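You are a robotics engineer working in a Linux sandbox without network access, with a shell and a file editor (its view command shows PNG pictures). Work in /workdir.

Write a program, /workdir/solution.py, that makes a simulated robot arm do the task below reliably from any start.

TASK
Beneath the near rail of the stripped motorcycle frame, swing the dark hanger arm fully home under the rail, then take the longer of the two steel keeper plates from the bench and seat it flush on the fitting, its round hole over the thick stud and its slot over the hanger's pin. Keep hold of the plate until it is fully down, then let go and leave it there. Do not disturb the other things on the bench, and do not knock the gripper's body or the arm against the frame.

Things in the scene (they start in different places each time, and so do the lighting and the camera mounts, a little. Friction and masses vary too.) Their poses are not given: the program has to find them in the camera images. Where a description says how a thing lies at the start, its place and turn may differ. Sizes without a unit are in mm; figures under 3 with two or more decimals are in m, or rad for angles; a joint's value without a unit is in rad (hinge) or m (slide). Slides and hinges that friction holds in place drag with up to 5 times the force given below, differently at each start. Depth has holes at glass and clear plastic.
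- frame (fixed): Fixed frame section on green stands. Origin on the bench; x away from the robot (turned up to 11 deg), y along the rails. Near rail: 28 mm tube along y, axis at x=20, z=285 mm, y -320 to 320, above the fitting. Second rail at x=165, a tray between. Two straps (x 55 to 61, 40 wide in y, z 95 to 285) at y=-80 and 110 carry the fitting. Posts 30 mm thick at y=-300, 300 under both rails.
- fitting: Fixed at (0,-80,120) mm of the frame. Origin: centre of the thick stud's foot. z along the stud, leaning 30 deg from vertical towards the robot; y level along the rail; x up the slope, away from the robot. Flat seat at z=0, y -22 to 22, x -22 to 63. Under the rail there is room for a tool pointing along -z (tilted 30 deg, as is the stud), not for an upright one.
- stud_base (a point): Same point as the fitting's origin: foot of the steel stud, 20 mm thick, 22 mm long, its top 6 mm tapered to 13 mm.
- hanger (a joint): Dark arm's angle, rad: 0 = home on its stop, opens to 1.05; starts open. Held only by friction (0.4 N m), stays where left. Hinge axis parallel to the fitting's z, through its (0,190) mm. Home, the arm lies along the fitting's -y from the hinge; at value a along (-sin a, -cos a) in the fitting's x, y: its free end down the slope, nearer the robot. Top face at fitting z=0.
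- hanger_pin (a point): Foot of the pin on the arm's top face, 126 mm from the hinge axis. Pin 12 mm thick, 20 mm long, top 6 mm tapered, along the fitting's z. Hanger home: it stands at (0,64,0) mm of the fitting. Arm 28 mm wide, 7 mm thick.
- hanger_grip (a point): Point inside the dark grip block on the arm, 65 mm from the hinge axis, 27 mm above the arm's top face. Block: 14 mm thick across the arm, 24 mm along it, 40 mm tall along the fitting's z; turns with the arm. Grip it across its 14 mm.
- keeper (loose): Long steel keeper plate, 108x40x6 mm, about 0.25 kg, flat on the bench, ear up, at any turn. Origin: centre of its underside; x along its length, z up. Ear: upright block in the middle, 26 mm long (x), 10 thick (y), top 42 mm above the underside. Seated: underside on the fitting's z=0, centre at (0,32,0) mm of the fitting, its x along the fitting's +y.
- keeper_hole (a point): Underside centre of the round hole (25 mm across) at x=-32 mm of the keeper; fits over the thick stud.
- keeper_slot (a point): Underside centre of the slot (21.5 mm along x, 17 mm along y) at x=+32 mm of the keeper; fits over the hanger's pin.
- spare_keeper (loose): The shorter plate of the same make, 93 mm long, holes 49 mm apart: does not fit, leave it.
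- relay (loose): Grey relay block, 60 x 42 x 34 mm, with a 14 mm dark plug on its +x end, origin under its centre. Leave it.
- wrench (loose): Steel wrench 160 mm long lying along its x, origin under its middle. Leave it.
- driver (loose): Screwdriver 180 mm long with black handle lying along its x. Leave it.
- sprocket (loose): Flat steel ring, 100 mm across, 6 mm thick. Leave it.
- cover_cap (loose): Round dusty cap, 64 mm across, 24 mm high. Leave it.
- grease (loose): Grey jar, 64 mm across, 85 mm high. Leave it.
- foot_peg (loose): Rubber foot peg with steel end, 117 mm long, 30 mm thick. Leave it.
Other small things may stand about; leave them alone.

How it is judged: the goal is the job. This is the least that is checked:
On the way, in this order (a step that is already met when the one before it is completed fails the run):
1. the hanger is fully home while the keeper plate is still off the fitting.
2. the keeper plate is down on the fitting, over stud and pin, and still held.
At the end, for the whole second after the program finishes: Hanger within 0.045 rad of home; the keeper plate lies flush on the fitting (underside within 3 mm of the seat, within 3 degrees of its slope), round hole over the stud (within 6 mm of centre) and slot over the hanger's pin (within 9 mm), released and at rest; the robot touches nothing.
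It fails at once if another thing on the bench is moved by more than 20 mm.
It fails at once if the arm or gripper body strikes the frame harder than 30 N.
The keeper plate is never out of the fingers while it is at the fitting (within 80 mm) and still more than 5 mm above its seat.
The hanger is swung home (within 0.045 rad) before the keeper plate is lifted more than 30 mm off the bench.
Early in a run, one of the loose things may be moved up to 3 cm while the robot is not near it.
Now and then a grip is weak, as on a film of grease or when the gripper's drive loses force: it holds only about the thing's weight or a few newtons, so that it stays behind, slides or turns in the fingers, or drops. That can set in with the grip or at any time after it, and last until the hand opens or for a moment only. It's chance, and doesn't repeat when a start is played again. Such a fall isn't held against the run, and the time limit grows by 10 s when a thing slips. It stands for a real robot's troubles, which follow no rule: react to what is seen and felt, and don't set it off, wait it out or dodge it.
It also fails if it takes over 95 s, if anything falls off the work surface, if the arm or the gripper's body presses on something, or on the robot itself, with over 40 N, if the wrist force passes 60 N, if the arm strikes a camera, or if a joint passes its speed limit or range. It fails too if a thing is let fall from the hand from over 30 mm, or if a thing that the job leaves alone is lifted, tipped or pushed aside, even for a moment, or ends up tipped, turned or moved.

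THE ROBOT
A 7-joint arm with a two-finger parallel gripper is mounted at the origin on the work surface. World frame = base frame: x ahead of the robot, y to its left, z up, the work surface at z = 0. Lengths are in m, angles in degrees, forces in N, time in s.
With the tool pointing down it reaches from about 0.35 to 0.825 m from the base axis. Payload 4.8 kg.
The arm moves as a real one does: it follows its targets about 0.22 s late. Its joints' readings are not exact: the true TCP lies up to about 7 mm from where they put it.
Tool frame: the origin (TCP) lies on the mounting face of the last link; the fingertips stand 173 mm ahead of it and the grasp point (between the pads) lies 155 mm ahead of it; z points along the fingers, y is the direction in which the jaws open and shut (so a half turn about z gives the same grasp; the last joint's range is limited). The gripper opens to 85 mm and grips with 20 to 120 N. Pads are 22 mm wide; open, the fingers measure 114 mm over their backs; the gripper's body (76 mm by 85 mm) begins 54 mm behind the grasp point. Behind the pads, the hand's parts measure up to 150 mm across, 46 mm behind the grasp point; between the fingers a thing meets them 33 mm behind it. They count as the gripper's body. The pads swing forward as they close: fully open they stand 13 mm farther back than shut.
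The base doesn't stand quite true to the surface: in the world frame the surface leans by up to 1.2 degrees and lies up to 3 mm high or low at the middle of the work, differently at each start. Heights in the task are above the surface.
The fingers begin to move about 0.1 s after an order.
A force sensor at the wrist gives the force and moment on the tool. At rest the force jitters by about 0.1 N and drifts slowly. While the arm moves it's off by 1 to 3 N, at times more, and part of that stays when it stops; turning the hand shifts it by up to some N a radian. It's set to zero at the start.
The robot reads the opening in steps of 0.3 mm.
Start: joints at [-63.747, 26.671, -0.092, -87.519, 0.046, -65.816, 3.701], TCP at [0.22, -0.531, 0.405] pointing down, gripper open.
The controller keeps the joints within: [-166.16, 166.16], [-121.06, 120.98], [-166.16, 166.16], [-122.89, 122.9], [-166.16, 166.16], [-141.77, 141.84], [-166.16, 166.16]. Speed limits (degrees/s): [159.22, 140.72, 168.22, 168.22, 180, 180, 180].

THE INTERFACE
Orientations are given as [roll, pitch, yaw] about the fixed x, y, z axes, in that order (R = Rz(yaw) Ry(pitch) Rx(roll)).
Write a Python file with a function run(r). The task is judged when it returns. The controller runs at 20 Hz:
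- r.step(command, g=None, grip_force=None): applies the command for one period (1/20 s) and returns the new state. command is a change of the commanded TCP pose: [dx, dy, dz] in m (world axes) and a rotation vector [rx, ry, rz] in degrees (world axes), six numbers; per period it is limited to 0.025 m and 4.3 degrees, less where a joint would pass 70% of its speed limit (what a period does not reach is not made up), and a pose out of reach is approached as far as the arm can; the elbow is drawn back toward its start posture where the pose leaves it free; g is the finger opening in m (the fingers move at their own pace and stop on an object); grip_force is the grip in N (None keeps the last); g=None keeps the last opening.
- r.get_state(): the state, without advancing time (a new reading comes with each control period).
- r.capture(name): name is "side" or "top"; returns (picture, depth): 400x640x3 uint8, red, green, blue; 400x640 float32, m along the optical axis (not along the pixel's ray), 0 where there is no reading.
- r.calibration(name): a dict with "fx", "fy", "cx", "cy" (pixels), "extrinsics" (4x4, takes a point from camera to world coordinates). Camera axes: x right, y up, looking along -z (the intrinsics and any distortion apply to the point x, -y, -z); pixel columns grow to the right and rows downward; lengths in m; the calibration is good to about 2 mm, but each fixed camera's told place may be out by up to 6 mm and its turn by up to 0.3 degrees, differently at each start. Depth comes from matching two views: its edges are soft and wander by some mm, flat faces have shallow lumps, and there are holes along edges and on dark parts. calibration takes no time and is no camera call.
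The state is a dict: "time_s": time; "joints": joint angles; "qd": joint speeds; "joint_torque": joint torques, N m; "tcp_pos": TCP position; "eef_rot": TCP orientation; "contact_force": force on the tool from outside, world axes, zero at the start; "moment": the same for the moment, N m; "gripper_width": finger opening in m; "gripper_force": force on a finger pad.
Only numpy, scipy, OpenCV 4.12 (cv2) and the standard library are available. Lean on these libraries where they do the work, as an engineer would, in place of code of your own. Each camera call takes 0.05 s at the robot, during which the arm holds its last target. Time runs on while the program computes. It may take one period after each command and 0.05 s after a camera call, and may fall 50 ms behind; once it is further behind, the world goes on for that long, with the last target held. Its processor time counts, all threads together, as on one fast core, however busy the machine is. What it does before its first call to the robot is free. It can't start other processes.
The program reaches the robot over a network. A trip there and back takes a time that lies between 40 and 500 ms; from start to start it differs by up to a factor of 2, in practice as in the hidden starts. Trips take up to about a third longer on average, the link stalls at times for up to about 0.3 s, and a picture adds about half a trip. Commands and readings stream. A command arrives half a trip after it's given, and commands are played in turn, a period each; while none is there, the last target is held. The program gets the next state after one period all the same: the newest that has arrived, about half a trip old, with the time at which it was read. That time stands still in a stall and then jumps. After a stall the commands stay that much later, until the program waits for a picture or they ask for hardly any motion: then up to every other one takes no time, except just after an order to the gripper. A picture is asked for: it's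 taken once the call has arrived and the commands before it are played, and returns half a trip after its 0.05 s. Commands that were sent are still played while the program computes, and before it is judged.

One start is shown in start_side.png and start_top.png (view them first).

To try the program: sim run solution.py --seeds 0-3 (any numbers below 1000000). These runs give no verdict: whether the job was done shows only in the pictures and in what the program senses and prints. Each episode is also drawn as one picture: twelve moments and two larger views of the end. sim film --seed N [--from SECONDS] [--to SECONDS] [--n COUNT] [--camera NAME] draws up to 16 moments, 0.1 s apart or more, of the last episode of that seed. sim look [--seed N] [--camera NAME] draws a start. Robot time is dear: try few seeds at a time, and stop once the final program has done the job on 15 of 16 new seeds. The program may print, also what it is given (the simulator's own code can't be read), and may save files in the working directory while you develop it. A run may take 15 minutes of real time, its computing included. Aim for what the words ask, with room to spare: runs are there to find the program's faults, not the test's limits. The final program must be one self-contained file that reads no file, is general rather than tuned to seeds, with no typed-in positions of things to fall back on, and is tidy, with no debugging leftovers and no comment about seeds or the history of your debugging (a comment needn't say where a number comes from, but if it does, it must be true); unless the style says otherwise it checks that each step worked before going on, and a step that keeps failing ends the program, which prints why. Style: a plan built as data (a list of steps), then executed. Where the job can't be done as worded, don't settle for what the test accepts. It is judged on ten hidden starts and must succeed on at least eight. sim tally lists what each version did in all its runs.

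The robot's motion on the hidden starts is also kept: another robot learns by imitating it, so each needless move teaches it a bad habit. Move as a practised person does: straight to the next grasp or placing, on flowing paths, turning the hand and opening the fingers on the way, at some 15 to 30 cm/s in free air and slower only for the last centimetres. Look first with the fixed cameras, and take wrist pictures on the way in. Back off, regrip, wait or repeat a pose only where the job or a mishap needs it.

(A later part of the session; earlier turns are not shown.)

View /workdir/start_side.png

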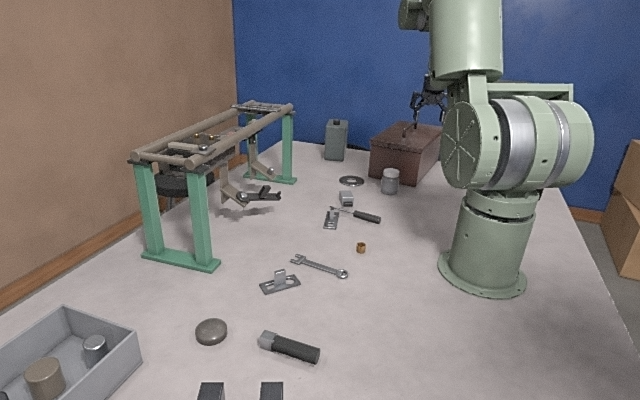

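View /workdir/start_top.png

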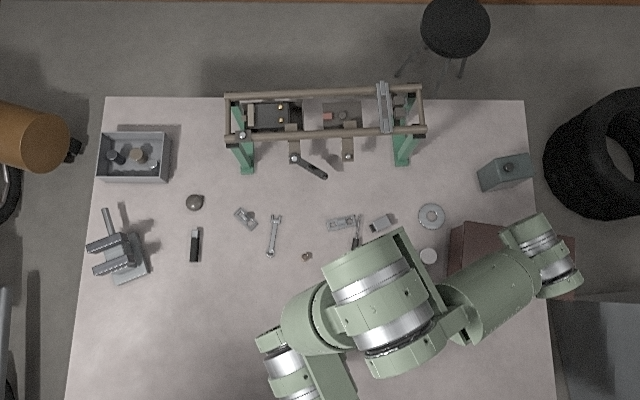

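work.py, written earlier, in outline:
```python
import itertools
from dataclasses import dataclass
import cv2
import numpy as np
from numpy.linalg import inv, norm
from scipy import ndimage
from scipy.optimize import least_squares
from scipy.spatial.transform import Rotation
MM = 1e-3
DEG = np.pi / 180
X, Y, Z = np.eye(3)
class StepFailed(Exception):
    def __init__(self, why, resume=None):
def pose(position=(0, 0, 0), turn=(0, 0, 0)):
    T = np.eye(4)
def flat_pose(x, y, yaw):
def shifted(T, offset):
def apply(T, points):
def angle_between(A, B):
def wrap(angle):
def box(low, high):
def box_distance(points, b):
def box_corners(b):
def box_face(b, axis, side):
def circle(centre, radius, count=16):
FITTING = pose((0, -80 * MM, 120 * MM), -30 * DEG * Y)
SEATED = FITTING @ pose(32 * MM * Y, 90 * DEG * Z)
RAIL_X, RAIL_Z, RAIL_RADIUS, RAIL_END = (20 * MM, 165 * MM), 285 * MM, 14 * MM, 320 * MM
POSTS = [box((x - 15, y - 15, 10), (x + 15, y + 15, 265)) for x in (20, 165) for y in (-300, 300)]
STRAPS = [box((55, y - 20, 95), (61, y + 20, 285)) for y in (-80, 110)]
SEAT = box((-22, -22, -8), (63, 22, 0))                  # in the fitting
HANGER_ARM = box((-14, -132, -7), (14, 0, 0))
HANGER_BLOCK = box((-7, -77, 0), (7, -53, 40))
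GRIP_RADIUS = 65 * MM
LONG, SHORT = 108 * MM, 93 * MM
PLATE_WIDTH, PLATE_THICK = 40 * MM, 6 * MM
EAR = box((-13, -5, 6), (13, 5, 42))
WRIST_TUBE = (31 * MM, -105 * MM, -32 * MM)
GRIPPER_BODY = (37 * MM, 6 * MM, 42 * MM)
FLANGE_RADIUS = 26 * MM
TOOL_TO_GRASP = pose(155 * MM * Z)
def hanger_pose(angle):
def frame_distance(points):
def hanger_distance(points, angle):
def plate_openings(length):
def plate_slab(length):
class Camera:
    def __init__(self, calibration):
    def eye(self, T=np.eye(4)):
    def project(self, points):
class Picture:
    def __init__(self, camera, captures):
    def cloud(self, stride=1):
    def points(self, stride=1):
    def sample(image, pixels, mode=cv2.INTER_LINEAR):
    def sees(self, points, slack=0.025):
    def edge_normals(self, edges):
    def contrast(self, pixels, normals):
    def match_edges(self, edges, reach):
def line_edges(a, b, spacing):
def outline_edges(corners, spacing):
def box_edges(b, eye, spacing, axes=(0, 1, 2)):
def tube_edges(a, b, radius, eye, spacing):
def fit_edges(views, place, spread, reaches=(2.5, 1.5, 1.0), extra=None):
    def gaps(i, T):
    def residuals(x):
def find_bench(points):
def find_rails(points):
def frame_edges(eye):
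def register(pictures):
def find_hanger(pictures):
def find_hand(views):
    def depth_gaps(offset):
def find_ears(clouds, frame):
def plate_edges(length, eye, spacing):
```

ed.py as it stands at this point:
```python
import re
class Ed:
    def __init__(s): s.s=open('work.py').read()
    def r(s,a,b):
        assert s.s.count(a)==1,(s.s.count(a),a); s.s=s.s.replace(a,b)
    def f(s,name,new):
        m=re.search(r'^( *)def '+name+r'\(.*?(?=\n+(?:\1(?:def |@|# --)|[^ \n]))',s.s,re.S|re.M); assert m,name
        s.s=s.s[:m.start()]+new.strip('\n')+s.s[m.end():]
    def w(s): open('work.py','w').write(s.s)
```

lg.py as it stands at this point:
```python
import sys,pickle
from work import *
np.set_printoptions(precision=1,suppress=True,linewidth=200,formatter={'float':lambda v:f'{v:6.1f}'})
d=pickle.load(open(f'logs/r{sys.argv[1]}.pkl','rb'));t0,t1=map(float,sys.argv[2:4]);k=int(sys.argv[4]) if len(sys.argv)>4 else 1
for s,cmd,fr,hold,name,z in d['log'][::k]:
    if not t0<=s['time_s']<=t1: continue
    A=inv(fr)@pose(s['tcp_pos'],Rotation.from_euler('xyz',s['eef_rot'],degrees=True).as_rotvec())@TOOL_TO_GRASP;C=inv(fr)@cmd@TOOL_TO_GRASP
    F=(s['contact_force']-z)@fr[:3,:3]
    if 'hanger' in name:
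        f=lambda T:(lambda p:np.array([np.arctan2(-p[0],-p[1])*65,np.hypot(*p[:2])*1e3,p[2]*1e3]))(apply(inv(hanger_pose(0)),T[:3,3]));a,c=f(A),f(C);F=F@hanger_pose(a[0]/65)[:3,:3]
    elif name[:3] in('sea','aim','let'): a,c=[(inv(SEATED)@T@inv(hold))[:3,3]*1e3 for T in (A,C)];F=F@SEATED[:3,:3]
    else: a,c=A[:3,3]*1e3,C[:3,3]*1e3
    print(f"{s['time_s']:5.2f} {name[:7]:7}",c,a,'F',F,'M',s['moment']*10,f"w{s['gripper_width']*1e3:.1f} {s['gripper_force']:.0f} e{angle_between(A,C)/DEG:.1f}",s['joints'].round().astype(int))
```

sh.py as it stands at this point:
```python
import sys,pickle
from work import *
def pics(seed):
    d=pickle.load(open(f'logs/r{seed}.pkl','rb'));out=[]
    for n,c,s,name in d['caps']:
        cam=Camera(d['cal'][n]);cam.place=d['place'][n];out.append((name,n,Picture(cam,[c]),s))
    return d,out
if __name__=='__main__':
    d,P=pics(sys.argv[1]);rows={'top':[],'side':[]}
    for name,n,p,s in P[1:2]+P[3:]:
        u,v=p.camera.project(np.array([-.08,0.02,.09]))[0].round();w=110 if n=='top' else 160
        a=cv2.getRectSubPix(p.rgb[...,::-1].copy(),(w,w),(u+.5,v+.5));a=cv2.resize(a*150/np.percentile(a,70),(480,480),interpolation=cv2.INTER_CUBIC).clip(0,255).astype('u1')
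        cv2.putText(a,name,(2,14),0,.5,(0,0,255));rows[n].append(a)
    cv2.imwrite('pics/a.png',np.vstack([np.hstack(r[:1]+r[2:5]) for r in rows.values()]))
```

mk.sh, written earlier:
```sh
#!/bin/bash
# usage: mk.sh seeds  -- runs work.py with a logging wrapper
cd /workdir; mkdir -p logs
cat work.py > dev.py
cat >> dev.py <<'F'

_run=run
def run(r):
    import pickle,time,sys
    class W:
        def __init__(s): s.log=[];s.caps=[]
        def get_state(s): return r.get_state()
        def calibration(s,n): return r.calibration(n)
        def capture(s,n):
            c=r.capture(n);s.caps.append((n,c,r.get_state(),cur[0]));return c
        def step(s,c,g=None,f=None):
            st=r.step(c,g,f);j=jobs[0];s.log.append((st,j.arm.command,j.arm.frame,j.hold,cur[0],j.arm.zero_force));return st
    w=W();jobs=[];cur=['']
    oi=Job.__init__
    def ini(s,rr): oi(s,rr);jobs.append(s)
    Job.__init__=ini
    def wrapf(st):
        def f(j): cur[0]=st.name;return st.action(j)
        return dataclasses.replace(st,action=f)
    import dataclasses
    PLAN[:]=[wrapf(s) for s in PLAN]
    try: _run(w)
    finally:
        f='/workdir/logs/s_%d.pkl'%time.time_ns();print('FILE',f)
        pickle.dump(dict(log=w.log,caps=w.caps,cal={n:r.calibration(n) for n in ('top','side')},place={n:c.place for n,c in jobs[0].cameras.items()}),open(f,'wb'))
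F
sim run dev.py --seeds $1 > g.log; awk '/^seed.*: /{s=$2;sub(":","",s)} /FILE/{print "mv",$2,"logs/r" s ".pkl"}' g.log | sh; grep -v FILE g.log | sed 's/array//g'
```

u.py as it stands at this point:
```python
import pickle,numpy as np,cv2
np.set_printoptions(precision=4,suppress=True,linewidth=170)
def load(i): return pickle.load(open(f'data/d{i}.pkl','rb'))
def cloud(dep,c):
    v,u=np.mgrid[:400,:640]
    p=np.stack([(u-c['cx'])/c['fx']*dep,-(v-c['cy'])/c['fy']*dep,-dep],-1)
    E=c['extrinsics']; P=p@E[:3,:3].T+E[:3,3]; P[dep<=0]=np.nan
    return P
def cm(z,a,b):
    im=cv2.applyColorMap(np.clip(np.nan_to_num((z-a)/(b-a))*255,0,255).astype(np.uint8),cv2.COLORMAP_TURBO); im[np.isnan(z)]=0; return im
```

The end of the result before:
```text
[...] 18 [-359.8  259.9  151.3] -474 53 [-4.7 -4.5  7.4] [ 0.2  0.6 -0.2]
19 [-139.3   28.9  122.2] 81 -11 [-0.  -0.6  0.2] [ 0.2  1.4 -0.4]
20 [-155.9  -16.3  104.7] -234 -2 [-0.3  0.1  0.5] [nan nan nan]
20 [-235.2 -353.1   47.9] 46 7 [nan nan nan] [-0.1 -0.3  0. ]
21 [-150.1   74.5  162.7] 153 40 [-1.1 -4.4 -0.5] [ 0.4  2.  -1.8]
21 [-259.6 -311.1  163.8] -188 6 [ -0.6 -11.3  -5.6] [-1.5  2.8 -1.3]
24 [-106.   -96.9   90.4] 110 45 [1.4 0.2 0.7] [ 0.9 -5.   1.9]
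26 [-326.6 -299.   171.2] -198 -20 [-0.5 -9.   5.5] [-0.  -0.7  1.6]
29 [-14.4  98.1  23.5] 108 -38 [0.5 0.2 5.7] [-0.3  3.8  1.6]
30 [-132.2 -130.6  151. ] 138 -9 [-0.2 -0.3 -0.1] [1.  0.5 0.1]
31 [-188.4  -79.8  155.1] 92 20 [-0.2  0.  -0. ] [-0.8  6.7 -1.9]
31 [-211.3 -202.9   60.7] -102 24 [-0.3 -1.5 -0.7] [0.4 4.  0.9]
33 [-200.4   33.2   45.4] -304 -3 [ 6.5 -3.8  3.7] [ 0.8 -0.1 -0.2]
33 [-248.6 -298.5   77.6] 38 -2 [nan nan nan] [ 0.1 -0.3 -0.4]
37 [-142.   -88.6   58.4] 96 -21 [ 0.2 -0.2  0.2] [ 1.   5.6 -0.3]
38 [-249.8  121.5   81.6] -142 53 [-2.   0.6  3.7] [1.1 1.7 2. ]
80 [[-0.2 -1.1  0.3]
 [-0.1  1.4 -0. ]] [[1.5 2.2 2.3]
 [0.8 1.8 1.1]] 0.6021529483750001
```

```bash
cd /workdir; cat > t9.py <<'E'
from work import *
import pickle
np.set_printoptions(precision=1,suppress=True,linewidth=200)
U=np.array([1e3,1e3,1/DEG])
for i,L,x in ((14,LONG,(-116.5,-101,149)),(21,LONG,(-150,76,162.5)),(4,LONG,(-208,80,133)),(31,LONG,(-188.4,-80,155)),(11,LONG,(-168,416,6))):
    d=pickle.load(open(f'data/d{i}.pkl','rb'))
    pics=[Picture(Camera(d[n+'_cal']),d[n][:2]) for n in ('top','side')];W=register(pics);x=x/U
    print(i,[(e*1e3) for p in pics for e in find_ears([p.cloud()],W) if norm(e-x[:2])<.03])
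    for p in pics:
        pa=PlatePatch(p,x);pa.residuals(L,x)
        print('  ',np.array([pa.cost(L,x+[0,dy*MM,0]) for dy in range(-8,9,2)]).round(),[(pa.fit(L,x+[0,dy*MM,0],r)-x)*U for r in (4,10) for dy in (-6,6)])
E
python3 t9.py | sed 's/array//g'
```

```text
14 [([-119.2, -109. ]), ([-117.9, -110.2])]
   [273. 251. 243. 258. 289. 312. 330. 358. 398.] [([ 0. , -4.6, -0.8]), ([0.1, 4.4, 0.1]), ([ 0. , -4.6, -0.8]), ([ 0.1,  4.1, -0. ])]
   [269. 252. 241. 235. 238. 239. 233. 233. 237.] [([-1.2, -1.2, -1.9]), ([-0.6,  5.6, -0. ]), ([-1.2, -1.2, -1.9]), ([-0.6,  5.6, -0. ])]
21 [([-153.2,   75.4]), ([-148.9,   75.3])]
   [355. 303. 268. 280. 316. 340. 361. 399. 451.] [([-0.3, -3. , -0.3]), ([3.1, 2.5, 1.3]), ([-0.3, -2.9, -0.2]), ([3.3, 1.6, 0.4])]
   [766. 671. 540. 437. 403. 420. 423. 460. 546.] [([ 0.4, -0.4, -1.7]), ([-2.2,  4.3, -0.4]), ([ 0.4, -0.4, -1.7]), ([-2.3,  3.8, -1.5])]
4 [([-206.4,   77.7]), ([-207.1,   76.7])]
   [332. 287. 252. 250. 285. 321. 360. 398. 447.] [([-0.8, -1.3, -0.6]), ([1.2, 1.3, 0.2]), ([-0.8, -1.3, -0.6]), ([-0.6, -0.7,  0. ])]
   [661. 569. 483. 394. 319. 303. 328. 354. 423.] [([ 0. ,  0.9, -1.1]), ([-0.9,  4.1, -1.1]), ([ 0.1,  1.1, -1.3]), ([-0.7,  3.3, -1.4])]
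31 [([-187.3,  -77.8]), ([-185.7,  -78.9])]
   [392. 345. 305. 301. 307. 313. 329. 358. 392.] [([0.2, 0.2, 0.1]), ([0.1, 2.8, 3.5]), ([-0.4,  0.2,  0.1]), ([-0.3,  0.2, -0.3])]
   [386. 370. 345. 308. 269. 247. 241. 243. 239.] [([-0.3,  2. , -0.6]), ([-1.4,  8.6, -0.9]), ([-1.1,  7. , -1.8]), ([-1.4,  8.6, -0.9])]
11 [([-169.9,  413.4]), ([-167.7,  417.9])]
   [389. 354. 313. 306. 309. 354. 415. 468. 527.] [([-0.2, -1.7,  1.2]), ([0.5, 5.4, 0.2]), ([-0.4, -0.8,  0.8]), ([0.5, 5.4, 0.2])]
   [1317. 1138.  957.  776.  670.  686.  718.  817.  939.] [([-0.2,  0.6, -1.1]), ([-0.9,  3.9, -0.6]), ([-0.6,  1.5, -1. ]), ([-1.2,  3.2, -0.9])]
```

```bash
cd /workdir; python3 - <<'E'
from ed import *
e=Ed()
e.r("step / 5]","step / 2]")
e.r("def find_plates(pictures, frame, hanger_angle):\n",'def find_plates(pictures, frame, hanger_angle, around=None):\n    """The plates that lie on the bench: all of them, or those close to `around`."""\n')
e.r("        if frame_distance(np.array([[*ear, 0.03]]))","        if around is not None and norm(ear - around) > 0.06:\n            continue\n        if frame_distance(np.array([[*ear, 0.03]]))")
e.f('update_plates','''
    def update_plates(self):
        """Find the plates again, since they may have moved, and carry over what was learnt of them before."""
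        search = self.pictures, self.arm.frame, self.hanger
        known = [plate.place[:2] for plate in self.plates if plate.long > 40]
        plates = (find_plates(*search, around=known[0]) if known else []) or find_plates(*search)
        for old in self.plates:
            same = [plate for plate in plates if norm(plate.place[:2] - old.place[:2]) < 0.045]
            hidden = not any(p.sees(np.array([[*old.place[:2], 0.025]]), 0.04)[0] for p in self.pictures)
            if same:
                same[0].add(old)
            elif old.long < 0 or (hidden and old.weight > 0):
                plates.append(old)
        self.plates = plates
        print("plates", [((p.place * [1e3, 1e3, 1 / DEG]).round(1), round(p.long), round(p.heading)) for p in plates])  #DBG
''')
e.f('swing_hanger','''
    def swing_hanger(self):
        """Carry the block along its arc, and creep the last bit until the stop is felt."""
        arm = self.arm
        angles, speed, drags = [self.hanger] * arm.lag, 0.0, [0.0]
        while True:
            x, y, _ = apply(inv(hanger_pose(0)), arm.actual()[:3, 3])
            reached = np.arctan2(-x, -y)
            push = -arm.force() @ hanger_pose(reached)[:3, 0]
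            if reached > 0.03:
                drags.append(push)
            elif push > np.percentile(drags[-16:], 75) + 4 or reached < -0.025:
                break
            if norm(arm.force()) > 45 or arm.width() > BLOCK_HOLD + 6 * MM or angles[-1] < -0.16:
                break
            remaining = reached + angles[-1] - angles[-arm.lag]
            speed = min(speed + 0.15, 0.85, max(0.045, 3.5 * (remaining - 0.015)))
            angles.append(angles[-1] - speed * PERIOD)
            arm.step(block_grasp(angles[-1]))
        print("swing", round(reached, 3), round(angles[-1], 3), round(push, 1), round(np.percentile(drags[-16:], 75), 1), arm.lag)  #DBG
        arm.step(block_grasp(reached + 0.01), EAR_OPENING)
        arm.release(EAR_OPENING)
''')
e.r("        self.zero_force = np.zeros(3)\n","        self.zero_force = np.zeros(3)\n        self.lag = 7                     # periods from a command to the reading that shows it\n")
e.f('watch_plate','''
    def watch_plate(self):
        if self.arm.width() < 6 * MM or self.arm.state["gripper_force"] < 0.5:
            self.plate_lost("the plate slipped out of the fingers")

    def plate_lost(self, why):
        """Expect the plate below where the hand held it, and go back to looking for it."""
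        T, keeper = self.arm.actual() @ inv(self.hold), self.keeper()
        keeper.place = np.array([T[0, 3], T[1, 3], np.arctan2(T[1, 0], T[0, 0])])
        keeper.heading, keeper.weight = min(abs(keeper.heading), 15), 0.0
        raise StepFailed(why, resume="look for the plate")
''')
e.r('''        if self.arm.width() < 6 * MM or self.arm.state["gripper_force"] < 0.5:''','''        if self.arm.width() < 6 * MM:''')
e.r("HOVER = 31 * MM ","EAR_LIGHT_HOLD = 9.75 * MM                       # an opening that leaves about 12 N on the 10 mm ear\nHOVER = 31 * MM ")
e.f('seat_plate','''
    def seat_plate(self):
        """Lower the plate along the stud, keeping it centred and yielding to the tapers, until it bears on the seat."""
        arm = self.arm
        arm.tare()
        height, trim, stalled, waited = min(HOVER - 0.002, self.height()), np.zeros(3), 0, 0
        arm.follow(route(arm.target(), [(self.hand_over_seat(height), 0.03)]), EAR_LIGHT_HOLD, watch=self.watch_plate)
        while stalled < 12:
            self.watch_plate()
            force = arm.force() @ SEATED[:3, :3]
            *aside, reached = (inv(SEATED) @ arm.actual() @ inv(self.hold))[:3, 3]
            if reached < 2.5 * MM and force[2] > 8:
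                arm.step(self.hand_over_seat(reached, trim), EAR_OPENING)
                print("seat", round(reached / MM, 1), (trim / MM).round(1), force.round(1))  #DBG
                return
            if reached < -3 * MM or height < -0.012:
                break
            if norm(force[:2]) > 4:
                trim[:2] += PERIOD * 0.004 * force[:2] / norm(force[:2])
            elif force[2] < 4:
                trim[:2] -= PERIOD * 0.6 * np.array(aside)
            if force[2] > 13:
                height, stalled = max(height, reached), stalled + 1
            elif 0.019 < height < 0.024 and norm(aside) > 3 * MM and waited < 16:
                waited += 1
            else:
                speed = np.interp(height / MM, (1, 5, 12, 15, 22, 26), (0.006, 0.022, 0.022, 0.012, 0.012, 0.022))
                height -= PERIOD * (speed if force[2] < 6 else 0.005)
            arm.step(self.hand_over_seat(height, trim))
        for _ in range(arm.lag):
            arm.step(self.hand_over_seat(reached + MM, trim))
        self.measure_hold()
        if self.height() > 3.5 * MM:
            arm.follow(route(arm.target(), [(backed_off(arm.target(), max(0, HOVER - self.height())), 0.05)]),
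                       0.0, touching=30)
            raise StepFailed("the plate did not go down on the seat")
''')
e.f('aim_plate','''
    def height(self):
        """Of the held plate over its seat."""
        return (inv(SEATED) @ self.arm.actual() @ inv(self.hold))[2, 3]

    def measure_hold(self):
        self.look_at_hand()
        self.watch_plate()
        hand = self.arm.actual()
        plate, found = find_held_plate(self.pictures, hand @ inv(self.hold))
        d = self.hold @ inv(hand) @ plate  #DBG
        print("held", (d[:3, 3] / MM).round(1), Rotation.from_matrix(d[:3, :3]).as_rotvec(degrees=True).round(1), round(found, 2))  #DBG
        self.hold = inv(plate) @ hand

    def aim_plate(self):
        self.measure_hold()
''')
e.r("        self.misses = 0          # tries at seating the plate that ended on top of the stud or pin\n","")
e.w()
E
./mk.sh 30-33
```

```text
seed 30: ran (21.87 s, 0.82 s of it while the program computed)
  peaks (forces smoothed over 0.04 s; joint_speed as a share of its limit): {'wrist_N': 36.1, 'joint_speed': 0.48}
  printed:
    [0.00] survey the bench
    frame [ 0.623 -0.025  0.   ] hanger 0.856
    plates [(([-132.2, -130.6,  151.2]), 141, -9), (([-167.9,  259.9,  155.5]), -412, 29)]
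    [0.98] reach the hanger
    [4.54] grip the hanger
    hand [ 3.5  4.4 -1.1] 0.95
    [5.41] swing the hanger home
    swing 0.02 -0.034 14.3 9.6 7
    [8.17] check the hanger
    hand [ 1.  -0.7 -0.2] 0.82
    hanger 0.017
    plates [(([-115. , -119.2,  151.2]), 273, -16), (([-167.9,  259.9,  155.5]), -412, 29)]
    [8.64] reach the plate
    grasp 0 0.0 0.0 0.014
    [11.80] grip the plate
    [12.24] carry the plate
    [15.50] aim the plate
    hand [ 0.6 -0.2  2. ] 0.93
    held [ 2.5  0.4 -0.8] [-0.   0.1  0.8] 0.86
    [15.81] seat the plate
    seat -0.1 [0.5 0.3 0. ] [ 0.8  1.4 34.1]
    [18.75] let go
    [20.06] check the result
    end [ 0.6  3.7 -1.4] [ 0.  -0.5  1. ] 0.82 0.01
    The hanger is home and the plate is seated.
seed 31: ran (22.0 s, 0.85 s of it while the program computed)
  peaks (forces smoothed over 0.04 s; joint_speed as a share of its limit): {'wrist_N': 29.66, 'joint_speed': 0.35}
  printed:
    [0.00] survey the bench
    frame [ 0.661 -0.039  0.005] hanger 0.795
    plates [(([-188.6,  -78.8,  154.6]), 92, 20), (([-211.3, -203. ,   60.6]), -102, 23)]
    [1.07] reach the hanger
    [4.62] grip the hanger
    hand [7.  2.8 0.4] 0.8
    [5.57] swing the hanger home
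    swing 0.0 -0.075 6.7 -4.8 7
    [8.42] check the hanger
    hand [-0.2  0.9  0.1] 0.9
    hanger 0.008
    plates [(([-203.7,  -72.7,  154.9]), 194, 42), (([-211.3, -203. ,   60.6]), -102, 23)]
    [8.89] reach the plate
    grasp 1 0.0 0.0 0.014
    [12.25] grip the plate
    [12.85] carry the plate
    [15.50] aim the plate
    hand [ 1.1 -1.6  0.8] 0.91
    held [ 4.  -1.5 -0.3] [-0.  -2.6  0.4] 0.8
    [16.00] seat the plate
    seat -1.7 [0.3 0.4 0. ] [ 2.4 -1.1 27. ]
    [19.01] let go
    [20.21] check the result
    end [-0.3  2.8 -3.1] [-0.  -3.4 -0.5] 0.83 0.002
    The hanger is home and the plate is seated.
seed 32: ran (29.26 s, 1.07 s of it while the program computed)
  peaks (forces smoothed over 0.04 s; joint_speed as a share of its limit): {'wrist_N': 42.01, 'joint_speed': 0.58}
  printed:
    [0.00] survey the bench
    frame [ 0.586 -0.014  0.004] hanger 0.797
    plates [(([-146.8,  -24.3,   47.8]), -260, 19), (([-211. ,  393.5,  133.9]), 302, 88)]
    [1.02] reach the hanger
    [4.58] grip the hanger
    hand [ 0.6 10.7  3.4] 0.81
    [5.51] swing the hanger home
    swing 0.005 -0.057 20.2 14.7 7
    [9.06] check the hanger
    hand [ 1.1 -1.2 -0.9] 0.83
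    hanger 0.001
    plates [(([-187. ,  403.4,  134.3]), 556, 162), (([-146.8,  -24.3,   47.8]), -260, 19)]
    [9.82] reach the plate
    grasp 0 0.0 0.0 0.014
    [13.32] grip the plate
    [13.78] carry the plate
    carry the plate: the plate slipped out of the fingers
    [14.57] look for the plate
    plates [(([-191.3,  400.5,  134. ]), 767, 76), (([-146.8,  -24.3,   47.8]), -260, 19)]
    [17.15] reach the plate
    grasp 0 0.0 0.0 0.014
    [18.74] grip the plate
    [19.25] carry the plate
    [22.69] aim the plate
    hand [ 2.  -1.7  0.5] 1.0
    held [-2.1  1.4 -5.5] [-0.  -1.2 -1.2] 0.83
    [23.07] seat the plate
    seat -2.2 [-0.   0.4  0. ] [ 1.9  1.  22.6]
    [26.12] let go
    [27.32] check the result
    end [-0.   2.2 -2.9] [ 0.   1.4 -0.5] 0.7 0.016
    The hanger is home and the plate is seated.
seed 33: ran (22.47 s, 0.92 s of it while the program computed)
  peaks (forces smoothed over 0.04 s; joint_speed as a share of its limit): {'wrist_N': 36.02, 'joint_speed': 0.38}
  printed:
    [0.00] survey the bench
    frame [ 0.644 -0.068 -0.006] hanger 0.755
    plates [(([-200.5,   33.4,   44.8]), -308, 0), (([-248.5, -298.7,   77.6]), 40, -2)]
    [0.89] reach the hanger
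    [4.39] grip the hanger
    hand [ 0.5  2.3 -1.6] 1.0
    [5.27] swing the hanger home
    swing 0.011 -0.045 17.8 13.7 7
    [8.02] check the hanger
    hand [1.1 0.8 0.6] 0.96
    hanger 0.016
    plates [(([-200.3,   33.1,   45.6]), -606, -15), (([-248.5, -281.7,   78.4]), 129, -15)]
    [8.76] reach the plate
    grasp 1 0.0 0.0 0.014
    [12.01] grip the plate
    [12.46] carry the plate
    [16.26] aim the plate
    hand [-0.2 -0.7  0.2] 0.77
    held [-1.   1.8 -0.8] [-0.1 -1.2 -0.2] 0.69
    [16.57] seat the plate
    seat -0.5 [0.3 3.2 0. ] [ 4.6 -3.3 36.1]
    [19.57] let go
    [20.77] check the result
    end [ 0.6  2.7 -0.5] [-0.1  1.  -1.3] 0.73 0.016
    The hanger is home and the plate is seated.
seed 30 drawn, picture: /workdir/pics/film_50_30.png
seed 31 drawn, picture: /workdir/pics/film_50_31.png
seed 32 drawn, picture: /workdir/pics/film_50_32.png
seed 33 drawn, picture: /workdir/pics/film_50_33.png
4 run
```

```bash
cd /workdir; python3 lg.py 32 13.6 14.8; python3 lg.py 32 19 23.1 3; python3 lg.py 31 5.4 8.4 2;  python3 lg.py 33 16.5 20 2; python3 sh.py 32
```

View /workdir/pics/film_50_32.png

```text
13.62 grip th [-187.0  403.4   31.0] [-186.9  403.8   32.2] F [  -0.4    0.2    0.3] M [  -0.2    0.0   -0.3] w17.0 0 e0.1 [ 49  44  -3 -96   3 -40 -86]
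13.68 grip th [-187.0  403.4   31.0] [-186.9  403.7   32.1] F [  -3.5   -2.8    4.6] M [  -8.5    8.6   -1.4] w9.5 16 e0.1 [ 49  44  -3 -96   3 -40 -86]
13.72 grip th [-187.0  403.4   31.0] [-186.9  403.7   32.1] F [  -3.0    0.3   14.7] M [  -1.4    6.3   -0.1] w9.5 26 e0.1 [ 49  44  -3 -96   3 -40 -86]
13.78 grip th [-187.0  403.4   31.0] [-186.9  403.8   32.1] F [  -5.8   -2.2   21.2] M [  -5.8   11.6   -0.1] w9.5 27 e0.1 [ 49  44  -3 -96   3 -40 -86]
13.82 carry t [-187.0  403.4   31.0] [-186.8  403.8   32.1] F [  -6.1   -2.2   23.7] M [  -5.8   12.1   -0.3] w9.5 27 e0.1 [ 49  44  -3 -96   3 -40 -86]
13.88 carry t [-187.0  403.4   31.1] [-186.8  403.8   32.1] F [  -6.8   -2.4   27.3] M [  -6.5   13.8   -0.4] w9.5 28 e0.1 [ 49  44  -3 -96   3 -40 -86]
13.92 carry t [-187.0  403.4   31.5] [-186.7  403.8   32.1] F [  -7.4   -2.7   30.2] M [  -7.0   14.8   -0.3] w9.5 28 e0.1 [ 48  44  -3 -96   3 -40 -86]
13.97 carry t [-187.0  403.4   32.5] [-186.7  403.9   32.0] F [  -8.1   -3.3   34.1] M [  -7.6   16.5   -0.3] w9.5 29 e0.1 [ 48  43  -3 -96   3 -40 -86]
14.03 carry t [-187.0  403.4   34.3] [-186.6  403.9   32.0] F [  -8.8   -3.7   37.6] M [  -8.1   18.0   -0.4] w9.5 29 e0.1 [ 48  43  -3 -96   3 -40 -86]
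14.07 carry t [-187.0  403.4   37.3] [-186.6  403.9   32.0] F [  -9.4   -3.9   40.4] M [  -8.4   19.1   -0.4] w9.5 29 e0.1 [ 48  43  -3 -96   3 -40 -86]
14.12 carry t [-187.0  403.4   41.6] [-186.5  403.9   32.0] F [ -10.0   -4.0   42.6] M [  -8.5   20.2   -0.5] w9.5 30 e0.1 [ 48  43  -3 -96   3 -40 -86]
14.18 carry t [-187.0  403.4   47.3] [-186.6  403.9   31.8] F [   0.4    0.5    0.2] M [   0.1   -0.8   -0.2] w9.5 24 e0.1 [ 48  44  -3 -96   3 -40 -86]
14.22 carry t [-187.0  403.4   54.1] [-186.8  403.7   31.8] F [  -0.1    0.3   -1.7] M [   0.2   -0.5   -0.2] w9.5 24 e0.1 [ 48  43  -3 -96   3 -40 -86]
14.28 carry t [-187.0  403.3   61.8] [-187.5  402.9   32.6] F [   0.2    0.6   -2.0] M [   0.4   -0.5   -0.2] w9.5 23 e0.2 [ 48  43  -3 -96   3 -40 -86]
14.32 carry t [-187.0  403.0   70.0] [-188.5  401.7   34.5] F [   0.1    0.3   -2.4] M [   0.3   -0.5   -0.3] w9.5 22 e0.4 [ 48  43  -3 -96   3 -41 -86]
14.38 carry t [-186.8  401.6   78.2] [-189.5  400.6   39.1] F [   0.0   -0.0   -1.8] M [   0.4   -0.7   -0.3] w9.5 19 e0.7 [ 48  43  -3 -96   2 -41 -86]
14.43 carry t [-186.4  398.3   85.7] [-190.0  400.0   45.1] F [   0.1    0.1   -2.2] M [   0.4   -0.7   -0.3] w9.5 19 e1.1 [ 48  42  -3 -96   2 -42 -86]
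14.47 carry t [-185.6  392.6   92.0] [-190.2  399.9   51.2] F [  -0.5   -0.1   -1.8] M [   0.3   -0.6   -0.3] w9.2 19 e1.6 [ 48  42  -3 -96   2 -42 -86]
14.53 carry t [-184.5  384.1   97.1] [-190.1  400.2   61.2] F [  -0.3   -0.2    0.1] M [  -0.2    0.2   -0.2] w6.5 0 e2.5 [ 48  41  -3 -96   2 -43 -86]
14.57 carry t [-183.1  373.3  101.1] [-188.7  400.7   70.5] F [  -0.5   -0.1    0.2] M [  -0.0    0.5   -0.3] w0.3 0 e3.4 [ 48  40  -3 -96   2 -44 -86]
14.62 look fo [-181.5  360.8  104.3] [-185.3  400.2   80.3] F [  -0.7    0.6    0.6] M [   0.4    0.1   -0.2] w0.0 0 e4.3 [ 48  39  -3 -96   2 -44 -86]
14.68 look fo [-181.5  360.8  104.3] [-181.6  396.8   89.2] F [   0.5    1.9    0.9] M [   0.9   -0.5   -0.3] w0.0 0 e3.5 [ 48  38  -3 -97   2 -44 -85]
14.72 look fo [-181.5  360.8  104.3] [-180.0  389.0   96.1] F [   0.5    1.4   -0.1] M [   0.4   -0.4   -0.2] w0.0 0 e2.7 [ 49  37  -4 -97   2 -44 -85]
14.78 look fo [-181.5  360.8  104.3] [-180.1  379.2  100.8] F [   0.4   -0.7    0.4] M [  -0.8    0.2   -0.3] w1.4 0 e1.8 [ 49  36  -5 -98   2 -44 -85]
19.00 grip th [-191.3  400.5   31.0] [-190.3  401.8   33.0] F [   0.1   -0.1   -0.1] M [  -0.1    0.1   -0.2] w25.5 0 e0.2 [ 48  43  -2 -98   2 -39 -85]
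19.15 grip th [-191.3  400.5   31.0] [-190.1  402.0   33.1] F [   0.1    1.4   11.7] M [   1.2    1.2   -0.3] w9.5 25 e0.2 [ 48  43  -2 -98   2 -39 -85]
19.30 carry t [-191.3  400.5   31.0] [-190.1  402.0   33.1] F [   0.0    0.6   10.0] M [  -0.3    1.2   -0.4] w9.5 24 e0.2 [ 48  43  -2 -98   2 -39 -85]
19.45 carry t [-191.3  400.5   32.5] [-190.1  402.0   33.1] F [  -0.1    0.7   10.1] M [  -0.2    1.2   -0.3] w9.5 24 e0.2 [ 48  43  -2 -98   2 -39 -85]
19.60 carry t [-191.3  400.5   41.6] [-190.1  402.0   33.1] F [   0.1    0.7   10.1] M [  -0.2    1.3   -0.3] w9.5 24 e0.2 [ 48  43  -2 -98   2 -39 -85]
19.75 carry t [-191.3  400.5   61.8] [-190.9  401.1   33.9] F [   0.1    0.2   -3.7] M [   0.4   -0.3   -0.2] w9.5 22 e0.1 [ 48  43  -2 -98   2 -39 -85]
19.90 carry t [-190.6  395.5   85.7] [-194.2  397.7   45.3] F [  -0.2   -0.5   -3.9] M [  -0.2    0.2   -0.4] w9.5 22 e1.0 [ 48  41  -2 -98   2 -41 -85]
20.04 carry t [-187.1  370.5  101.1] [-193.1  397.3   68.6] F [  -1.8   -0.1   -3.6] M [   0.4    1.1   -0.3] w9.5 22 e3.6 [ 48  39  -2 -98   2 -43 -85]
20.20 carry t [-181.5  331.0  109.8] [-182.3  388.3   97.3] F [   0.2    1.5   -1.3] M [   2.1   -0.9   -0.1] w9.5 22 e5.8 [ 48  36  -3 -98   2 -44 -84]
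20.34 carry t [-174.7  290.4  117.9] [-180.3  357.5  108.7] F [  -0.6    0.1   -2.3] M [   0.2    1.1   -0.2] w9.5 22 e7.3 [  49   34   -6 -102    2  -42  -83]
20.50 carry t [-165.4  250.3  125.9] [-175.6  317.2  117.6] F [   0.4   -0.1   -3.2] M [   0.0    1.6   -0.2] w9.5 22 e7.4 [  49   31  -10 -106    2  -38  -82]
20.52 carry t [-155.0  210.4  133.9] [-174.9  312.8  118.6] F [  -0.4    0.3   -2.6] M [   0.0    1.7   -0.1] w9.5 22 e11.6 [  50   31  -10 -107    2  -38  -81]
20.80 carry t [-143.9  170.7  141.8] [-163.7  249.7  132.0] F [   0.0   -1.5   -3.4] M [  -1.6    2.3   -0.4] w9.5 22 e8.9 [  50   27  -15 -113    1  -32  -80]
20.95 carry t [-131.7  131.3  149.6] [-159.6  237.4  132.2] F [  -0.7    2.2   -3.6] M [   2.0    2.9    0.4] w9.5 22 e12.0 [  50   27  -17 -114    1  -30  -80]
21.10 carry t [-119.0   92.0  157.5] [-152.5  203.9  134.2] F [  -0.7    0.7   -3.5] M [   0.2    3.6   -0.0] w9.5 22 e13.3 [  49   26  -19 -117    1  -27  -80]
21.25 carry t [-104.9   53.3  165.2] [-140.8  165.7  142.8] F [  -0.3   -0.2   -2.5] M [   0.2    3.6    0.0] w9.5 22 e13.7 [  48   25  -22 -119    2  -24  -81]
21.39 carry t [ -88.7   15.3  172.7] [-129.5  130.1  151.0] F [  -0.5    0.2   -3.3] M [   0.2    4.2    0.0] w9.5 22 e13.9 [  46   24  -25 -121    4  -21  -84]
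21.55 carry t [ -72.2  -21.2  179.8] [-116.2   89.2  158.6] F [   0.6   -0.1   -1.8] M [   0.1    4.9    0.1] w9.5 22 e13.4 [  42   23  -27 -122    8  -18  -89]
21.70 carry t [ -57.2  -43.8  182.4] [-101.9   49.1  165.6] F [   0.7   -0.2   -3.2] M [  -0.2    5.3   -0.0] w9.5 22 e11.5 [  36   22  -27 -122   13  -16  -95]
21.85 carry t [ -44.2  -48.0  178.9] [ -86.4   10.2  172.5] F [   0.3   -0.6   -3.5] M [  -0.1    5.9    0.0] w9.5 22 e7.5 [  27   20  -24 -122   17  -14 -102]
22.00 carry t [ -34.4  -48.0  175.0] [ -72.0  -21.9  178.4] F [  -0.6   -1.5   -2.7] M [  -0.5    5.7   -0.2] w9.5 22 e3.5 [  18   18  -20 -122   20  -13 -107]
22.15 carry t [ -31.1  -48.0  173.7] [ -63.0  -42.1  178.6] F [   0.2   -0.8   -2.9] M [  -0.5    7.4   -0.3] w9.5 22 e1.3 [  11   18  -16 -122   23  -12 -111]
22.30 carry t [ -31.0  -48.0  173.7] [ -49.9  -48.5  178.7] F [   0.2   -0.2   -2.4] M [  -0.2    6.5   -0.0] w9.5 22 e0.5 [   9   18  -15 -121   24  -12 -113]
22.44 carry t [ -31.0  -48.0  173.7] [ -38.6  -47.8  175.7] F [   0.8    0.2   -2.4] M [   0.3    6.1    0.3] w9.5 22 e0.3 [   7   19  -14 -120   24  -12 -113]
22.60 carry t [ -31.0  -48.0  173.7] [ -34.2  -47.3  172.2] F [   0.1   -0.4   -2.9] M [   0.3    6.7    0.2] w9.5 22 e0.4 [   7   20  -13 -119   25  -12 -113]
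 5.47 grip th [  51.7   68.0   31.0] [  48.1   62.1   30.7] F [  -5.3   -1.0   -5.2] M [   9.7   10.0    1.8] w15.3 3 e0.4 [  23   32  -13 -114  -25  -15   -8]
 5.57 grip th [  51.7   68.0   31.0] [  48.7   62.4   31.4] F [   0.1   -0.3    0.0] M [   1.1    3.1   -0.3] w15.0 0 e0.5 [  23   32  -14 -114  -24  -15   -9]
 5.66 swing t [  51.2   68.0   31.0] [  49.2   63.8   31.6] F [   1.2    0.5   -0.3] M [   0.5    0.2   -0.1] w15.0 1 e0.6 [  24   32  -14 -114  -23  -15   -9]
 5.77 swing t [  48.8   68.0   31.0] [  49.8   65.2   31.6] F [   6.2    4.7    0.0] M [  -0.7  -10.2    0.9] w15.0 3 e2.5 [  24   32  -14 -114  -23  -15  -10]
 5.87 swing t [  44.4   68.0   31.0] [  49.8   66.5   31.6] F [   3.6    2.6   -0.2] M [   0.1   -4.9    0.5] w15.0 2 e5.7 [  24   33  -15 -114  -22  -15  -11]
 5.97 swing t [  38.9   68.0   31.0] [  49.1   67.0   31.5] F [  -3.9    4.7    9.0] M [  11.6    3.3    1.7] w15.0 8 e8.9 [  25   33  -15 -114  -22  -15  -12]
 6.07 swing t [  33.3   68.0   31.0] [  46.1   67.0   31.6] F [  -3.4    3.0    3.5] M [  10.5    5.6    0.8] w15.0 9 e11.0 [  25   33  -16 -114  -23  -14  -14]
 6.17 swing t [  27.8   68.0   31.0] [  41.0   67.1   31.6] F [  -5.5    0.7    1.8] M [   9.4   11.3    0.6] w15.0 6 e11.8 [  26   33  -17 -114  -24  -14  -17]
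 6.27 swing t [  22.3   68.0   31.0] [  35.7   67.3   31.5] F [  -6.3   -0.3    6.0] M [   7.6   14.6   -0.3] w15.0 4 e12.1 [  27   34  -18 -114  -26  -13  -20]
 6.36 swing t [  16.8   68.0   31.0] [  30.6   67.4   31.4] F [  -7.1   -0.8    5.6] M [   6.4   15.9   -1.1] w15.0 3 e12.7 [  28   34  -20 -114  -27  -12  -22]
 6.46 swing t [  11.8   68.0   31.0] [  25.1   67.6   31.4] F [  -7.3   -0.3    5.8] M [   6.2   16.0   -1.4] w15.0 3 e12.3 [  28   35  -21 -114  -29  -11  -25]
 6.57 swing t [   8.3   68.0   31.0] [  19.5   67.7   31.3] F [  -7.0    1.3    4.9] M [   8.2   14.7   -0.1] w15.0 3 e10.2 [  29   36  -22 -114  -30   -9  -29]
 6.67 swing t [   6.0   68.0   31.0] [  15.4   67.9   31.2] F [  -6.7    3.0    4.7] M [  10.9   12.9    1.4] w15.0 4 e8.0 [  30   36  -24 -114  -31   -8  -32]
 6.76 swing t [   4.1   68.0   31.0] [  12.8   68.1   31.0] F [  -3.9    7.3   13.7] M [  13.6    7.9    2.3] w15.0 10 e6.6 [  31   37  -25 -114  -31   -7  -34]
 6.87 swing t [   2.2   68.0   31.0] [  10.8   68.2   31.0] F [   0.6    8.9   15.6] M [  16.7   -0.3    2.9] w15.0 19 e5.3 [  32   37  -26 -114  -31   -7  -36]
 6.96 swing t [   0.7   68.0   31.0] [   9.4   68.3   31.1] F [   4.1    8.3    8.4] M [  18.3   -6.8    2.6] w15.0 27 e4.5 [  32   38  -26 -114  -31   -6  -38]
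 7.07 swing t [  -0.6   68.0   31.0] [   7.5   68.3   31.2] F [   5.8    6.9    1.2] M [  18.2   -9.0    1.8] w15.0 31 e3.5 [  33   38  -27 -114  -31   -5  -41]
 7.17 swing t [  -1.5   68.0   31.0] [   5.7   68.3   31.1] F [   5.2    6.3    3.5] M [  17.4   -7.0    1.6] w15.0 30 e2.9 [  33   38  -27 -114  -31   -5  -42]
 7.26 swing t [  -2.1   68.0   31.0] [   4.5   68.3   31.1] F [   5.6    6.8    6.5] M [  17.5   -6.9    1.7] w15.0 30 e2.2 [  33   38  -28 -113  -30   -5  -44]
 7.36 swing t [  -2.5   68.0   31.0] [   3.4   68.3   31.1] F [   5.2    6.4    5.4] M [  17.1   -6.7    1.4] w15.0 30 e1.7 [  33   39  -28 -113  -29   -5  -46]
 7.47 swing t [  -2.8   68.0   31.0] [   2.6   68.4   31.2] F [   5.2    6.0    4.0] M [  16.9   -6.4    1.2] w15.0 30 e1.2 [  34   39  -28 -113  -28   -5  -47]
 7.57 swing t [  -3.1   68.0   31.0] [   2.0   68.4   31.2] F [   5.1    5.7    2.8] M [  16.8   -6.1    1.2] w15.0 30 e1.0 [  34   39  -28 -113  -27   -5  -49]
 7.66 swing t [  -3.4   68.0   31.0] [   1.6   68.4   31.2] F [   5.3    4.8    2.6] M [  15.9   -5.7    0.8] w15.0 29 e0.9 [  34   39  -29 -113  -26   -5  -50]
 7.77 swing t [  -3.7   68.0   31.0] [   1.2   68.4   31.2] F [   4.7    4.1    2.2] M [  14.9   -4.8    0.2] w15.0 29 e0.8 [  34   39  -29 -113  -25   -5  -51]
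 7.86 swing t [  -4.0   68.0   31.0] [   0.8   68.4   31.2] F [   4.0    3.5    2.5] M [  13.9   -4.0   -0.4] w15.0 28 e0.8 [  34   39  -29 -112  -24   -5  -52]
 7.96 swing t [  -4.3   68.0   31.0] [   0.5   68.4   31.2] F [   3.9    2.9    2.8] M [  12.8   -3.1   -0.9] w15.0 27 e0.8 [  34   39  -29 -112  -23   -5  -53]
 8.05 swing t [  -4.6   68.0   31.0] [   0.1   68.4   31.2] F [   2.0    3.0    3.7] M [  12.7    0.4   -1.6] w15.0 27 e0.8 [  34   39  -29 -112  -22   -5  -54]
 8.16 swing t [  -4.9   68.0   31.0] [  -0.0   68.4   31.1] F [  -7.6    3.9   12.8] M [  13.7   16.9   -6.3] w15.0 30 e0.8 [  35   39  -29 -112  -21   -5  -56]
 8.27 swing t [  -0.1   68.0   31.0] [  -0.0   68.4   31.1] F [  -9.9    4.3   17.5] M [  13.5   21.6   -8.3] w15.0 33 e3.6 [  35   39  -29 -112  -20   -5  -57]
 8.37 swing t [  -0.1   68.0   31.0] [   0.6   69.1   31.2] F [  -0.8   -2.1   -0.2] M [   1.5    4.0   -0.8] w23.5 0 e2.6 [  35   40  -29 -112  -19   -5  -57]
16.67 seat th [  -1.7    1.7   30.4] [  -2.4   -2.0   31.3] F [   0.2   -0.5    0.4] M [   0.6    6.6   -0.1] w9.5 20 e0.2 [   9   31  -24 -104   39  -22   53]
16.77 seat th [  -0.7    0.7   29.6] [  -2.6   -0.6   31.6] F [   0.5   -0.1    0.0] M [   1.0    6.8    0.1] w9.5 20 e0.6 [   9   31  -24 -104   39  -22   53]
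16.87 seat th [  -0.0    0.0   29.0] [  -4.4   -0.3   31.6] F [  -0.6    0.2    0.5] M [   0.3    6.9   -0.3] w9.9 12 e0.9 [   9   31  -24 -104   38  -21   54]
16.97 seat th [  -0.0    0.0   29.0] [  -2.4   -2.0   31.7] F [  -0.4   -0.5    0.6] M [   0.7    6.6   -0.0] w9.9 12 e0.7 [   9   31  -24 -104   37  -21   55]
17.07 seat th [   0.2    0.1   26.8] [   0.3   -3.0   31.5] F [   0.8   -0.2    0.4] M [   1.4    6.4    0.2] w9.9 12 e0.5 [  10   31  -24 -104   37  -21   56]
17.17 seat th [   0.2    0.3   24.6] [  -1.5   -2.2   31.0] F [  -0.8   -0.2    0.5] M [  -0.2    6.9   -0.7] w9.9 12 e0.2 [  10   31  -24 -104   36  -20   57]
17.27 seat th [   0.2    0.4   22.9] [  -0.6   -1.2   29.2] F [  -0.5    0.0    0.8] M [   0.6    6.8   -0.2] w9.9 12 e0.2 [  10   32  -23 -104   35  -20   58]
17.37 seat th [   0.3    0.5   21.6] [   2.1   -0.5   26.3] F [   0.3   -0.7    0.7] M [   1.3    6.7    0.2] w9.9 12 e0.2 [  10   32  -23 -104   34  -19   58]
17.47 seat th [   0.2    0.5   20.4] [   2.0   -0.0   24.0] F [   0.2   -0.1    0.5] M [   1.1    6.6    0.1] w9.9 12 e0.2 [   9   32  -22 -105   34  -19   59]
17.57 seat th [   0.1    0.5   19.2] [   0.4    0.6   22.3] F [  -0.5   -0.2    0.4] M [   0.8    6.7   -0.1] w9.9 12 e0.1 [   9   32  -21 -105   33  -19   59]
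17.67 seat th [   0.0    0.5   18.0] [  -0.5    1.3   20.5] F [  -0.0   -0.3    0.2] M [   0.9    6.6   -0.2] w9.9 12 e0.2 [   8   32  -21 -105   33  -18   60]
17.77 seat th [   0.1    0.4   16.8] [  -0.7    1.8   18.8] F [   0.3   -0.4    0.3] M [   0.9    6.6   -0.1] w9.9 12 e0.2 [   8   32  -20 -105   32  -18   60]
17.87 seat th [   0.1    0.3   15.6] [  -0.7    2.2   17.2] F [  -0.2   -0.8    0.7] M [   1.0    6.5   -0.0] w9.9 12 e0.3 [   7   32  -20 -105   31  -18   61]
17.97 seat th [   0.1    0.2   14.4] [  -0.6    2.2   16.0] F [  -0.0   -0.2    0.4] M [   1.0    6.7   -0.0] w9.9 12 e0.3 [   7   32  -19 -105   31  -18   61]
18.07 seat th [   0.2    0.1   12.8] [  -0.5    1.3   15.4] F [   0.2   -0.2    0.3] M [   0.9    6.6   -0.0] w9.9 12 e0.2 [   7   31  -19 -105   30  -17   62]
18.17 seat th [   0.2   -0.0   10.8] [  -0.4    0.2   15.0] F [   0.0   -0.4    0.2] M [   0.9    6.6   -0.1] w9.9 12 e0.1 [   6   31  -18 -106   30  -17   62]
18.27 seat th [   0.2   -0.0    8.6] [  -0.3   -0.3   14.0] F [   0.0    1.6    1.2] M [   1.4   11.2   -0.6] w9.9 12 e0.1 [   6   31  -18 -106   29  -17   63]
18.37 seat th [   0.3   -0.0    6.4] [  -0.1   -0.3   12.6] F [  -0.2    4.6    1.5] M [   2.0   17.0   -0.9] w9.9 13 e0.1 [   6   31  -17 -106   29  -17   63]
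18.47 seat th [   0.3    0.2    4.2] [   0.0   -0.5   11.2] F [   0.1    7.7    1.8] M [   2.7   23.8   -1.0] w9.9 13 e0.0 [   5   31  -17 -106   28  -16   63]
18.57 seat th [   0.3    0.6    2.5] [   0.2   -0.6    9.7] F [  -0.3   10.9    2.4] M [   3.0   30.1   -1.2] w9.9 15 e0.1 [   5   31  -16 -106   28  -16   64]
18.67 seat th [   0.2    1.0    1.4] [   0.3   -0.6    8.4] F [  -0.1   12.8    2.7] M [   3.4   34.0   -1.1] w9.9 16 e0.1 [   5   31  -16 -106   27  -16   64]
18.77 seat th [   0.2    1.4    0.7] [   0.2   -0.6    6.8] F [  -0.1   11.7    2.7] M [   3.5   31.2   -0.9] w9.9 15 e0.1 [   4   31  -15 -106   27  -16   64]
18.87 seat th [   0.2    1.8    0.1] [   0.2   -0.5    5.4] F [   0.2    9.6    2.0] M [   3.2   27.3   -0.7] w9.9 14 e0.2 [   4   31  -15 -106   27  -15   65]
18.97 seat th [   0.3    2.2   -0.5] [   0.1   -0.4    4.4] F [   0.3    8.2    1.8] M [   2.9   23.9   -0.7] w9.9 13 e0.2 [   4   31  -14 -106   26  -15   65]
19.07 seat th [   0.3    2.6   -1.1] [   0.1   -0.3    3.4] F [   0.3    5.8    1.2] M [   2.5   19.5   -0.6] w9.9 13 e0.2 [   4   31  -14 -107   26  -15   65]
19.17 seat th [   0.3    3.0   -1.7] [  -0.0   -0.2    2.6] F [   0.2    4.0    1.0] M [   2.0   15.3   -0.6] w9.9 12 e0.2 [   3   31  -14 -107   26  -15   65]
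19.27 seat th [   0.3    3.2   -2.3] [  -0.1   -0.2    1.8] F [   0.1    2.6    0.8] M [   1.6   12.8   -0.5] w9.9 12 e0.3 [   3   31  -13 -107   25  -14   66]
19.37 seat th [   0.3    3.2   -2.9] [  -0.1   -0.0    1.0] F [   0.1    0.7    0.4] M [   1.3    8.7   -0.4] w9.9 12 e0.3 [   3   31  -13 -107   25  -14   66]
19.47 seat th [   0.3    3.2   -3.5] [  -0.2    0.4   -0.0] F [  -0.4   -1.1    5.2] M [   1.7    5.9    0.1] w9.9 12 e0.3 [   3   31  -13 -107   25  -14   66]
19.57 seat th [   0.3    3.2   -4.1] [  -0.4    0.5   -0.9] F [   4.7   -1.5   38.6] M [   6.6    6.3    2.9] w9.9 18 e0.2 [   3   31  -13 -107   24  -14   67]
19.67 let go  [   0.3    3.2   -0.5] [  -0.5    0.5   -1.4] F [   4.4   -2.5   39.2] M [   5.9    4.8    2.7] w9.9 18 e0.2 [   3   31  -13 -107   24  -14   67]
19.77 let go  [   0.3    3.2   -0.5] [  -0.4    1.6   -1.9] F [   0.2   -0.7    2.8] M [   0.8    4.2    0.1] w18.0 0 e0.2 [   3   31  -12 -107   24  -14   67]
19.87 let go  [   0.3    3.2   -0.5] [  -0.4    3.5   -2.2] F [   0.0   -2.1    2.8] M [   0.5    3.4   -0.1] w32.6 0 e0.2 [   2   31  -12 -107   23  -14   67]
19.97 let go  [   0.3    3.2   -0.4] [  -0.4    4.8   -2.5] F [   0.2    0.2    0.5] M [   0.5    3.4   -0.1] w34.0 0 e0.3 [   2   31  -12 -108   23  -14   68]
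```

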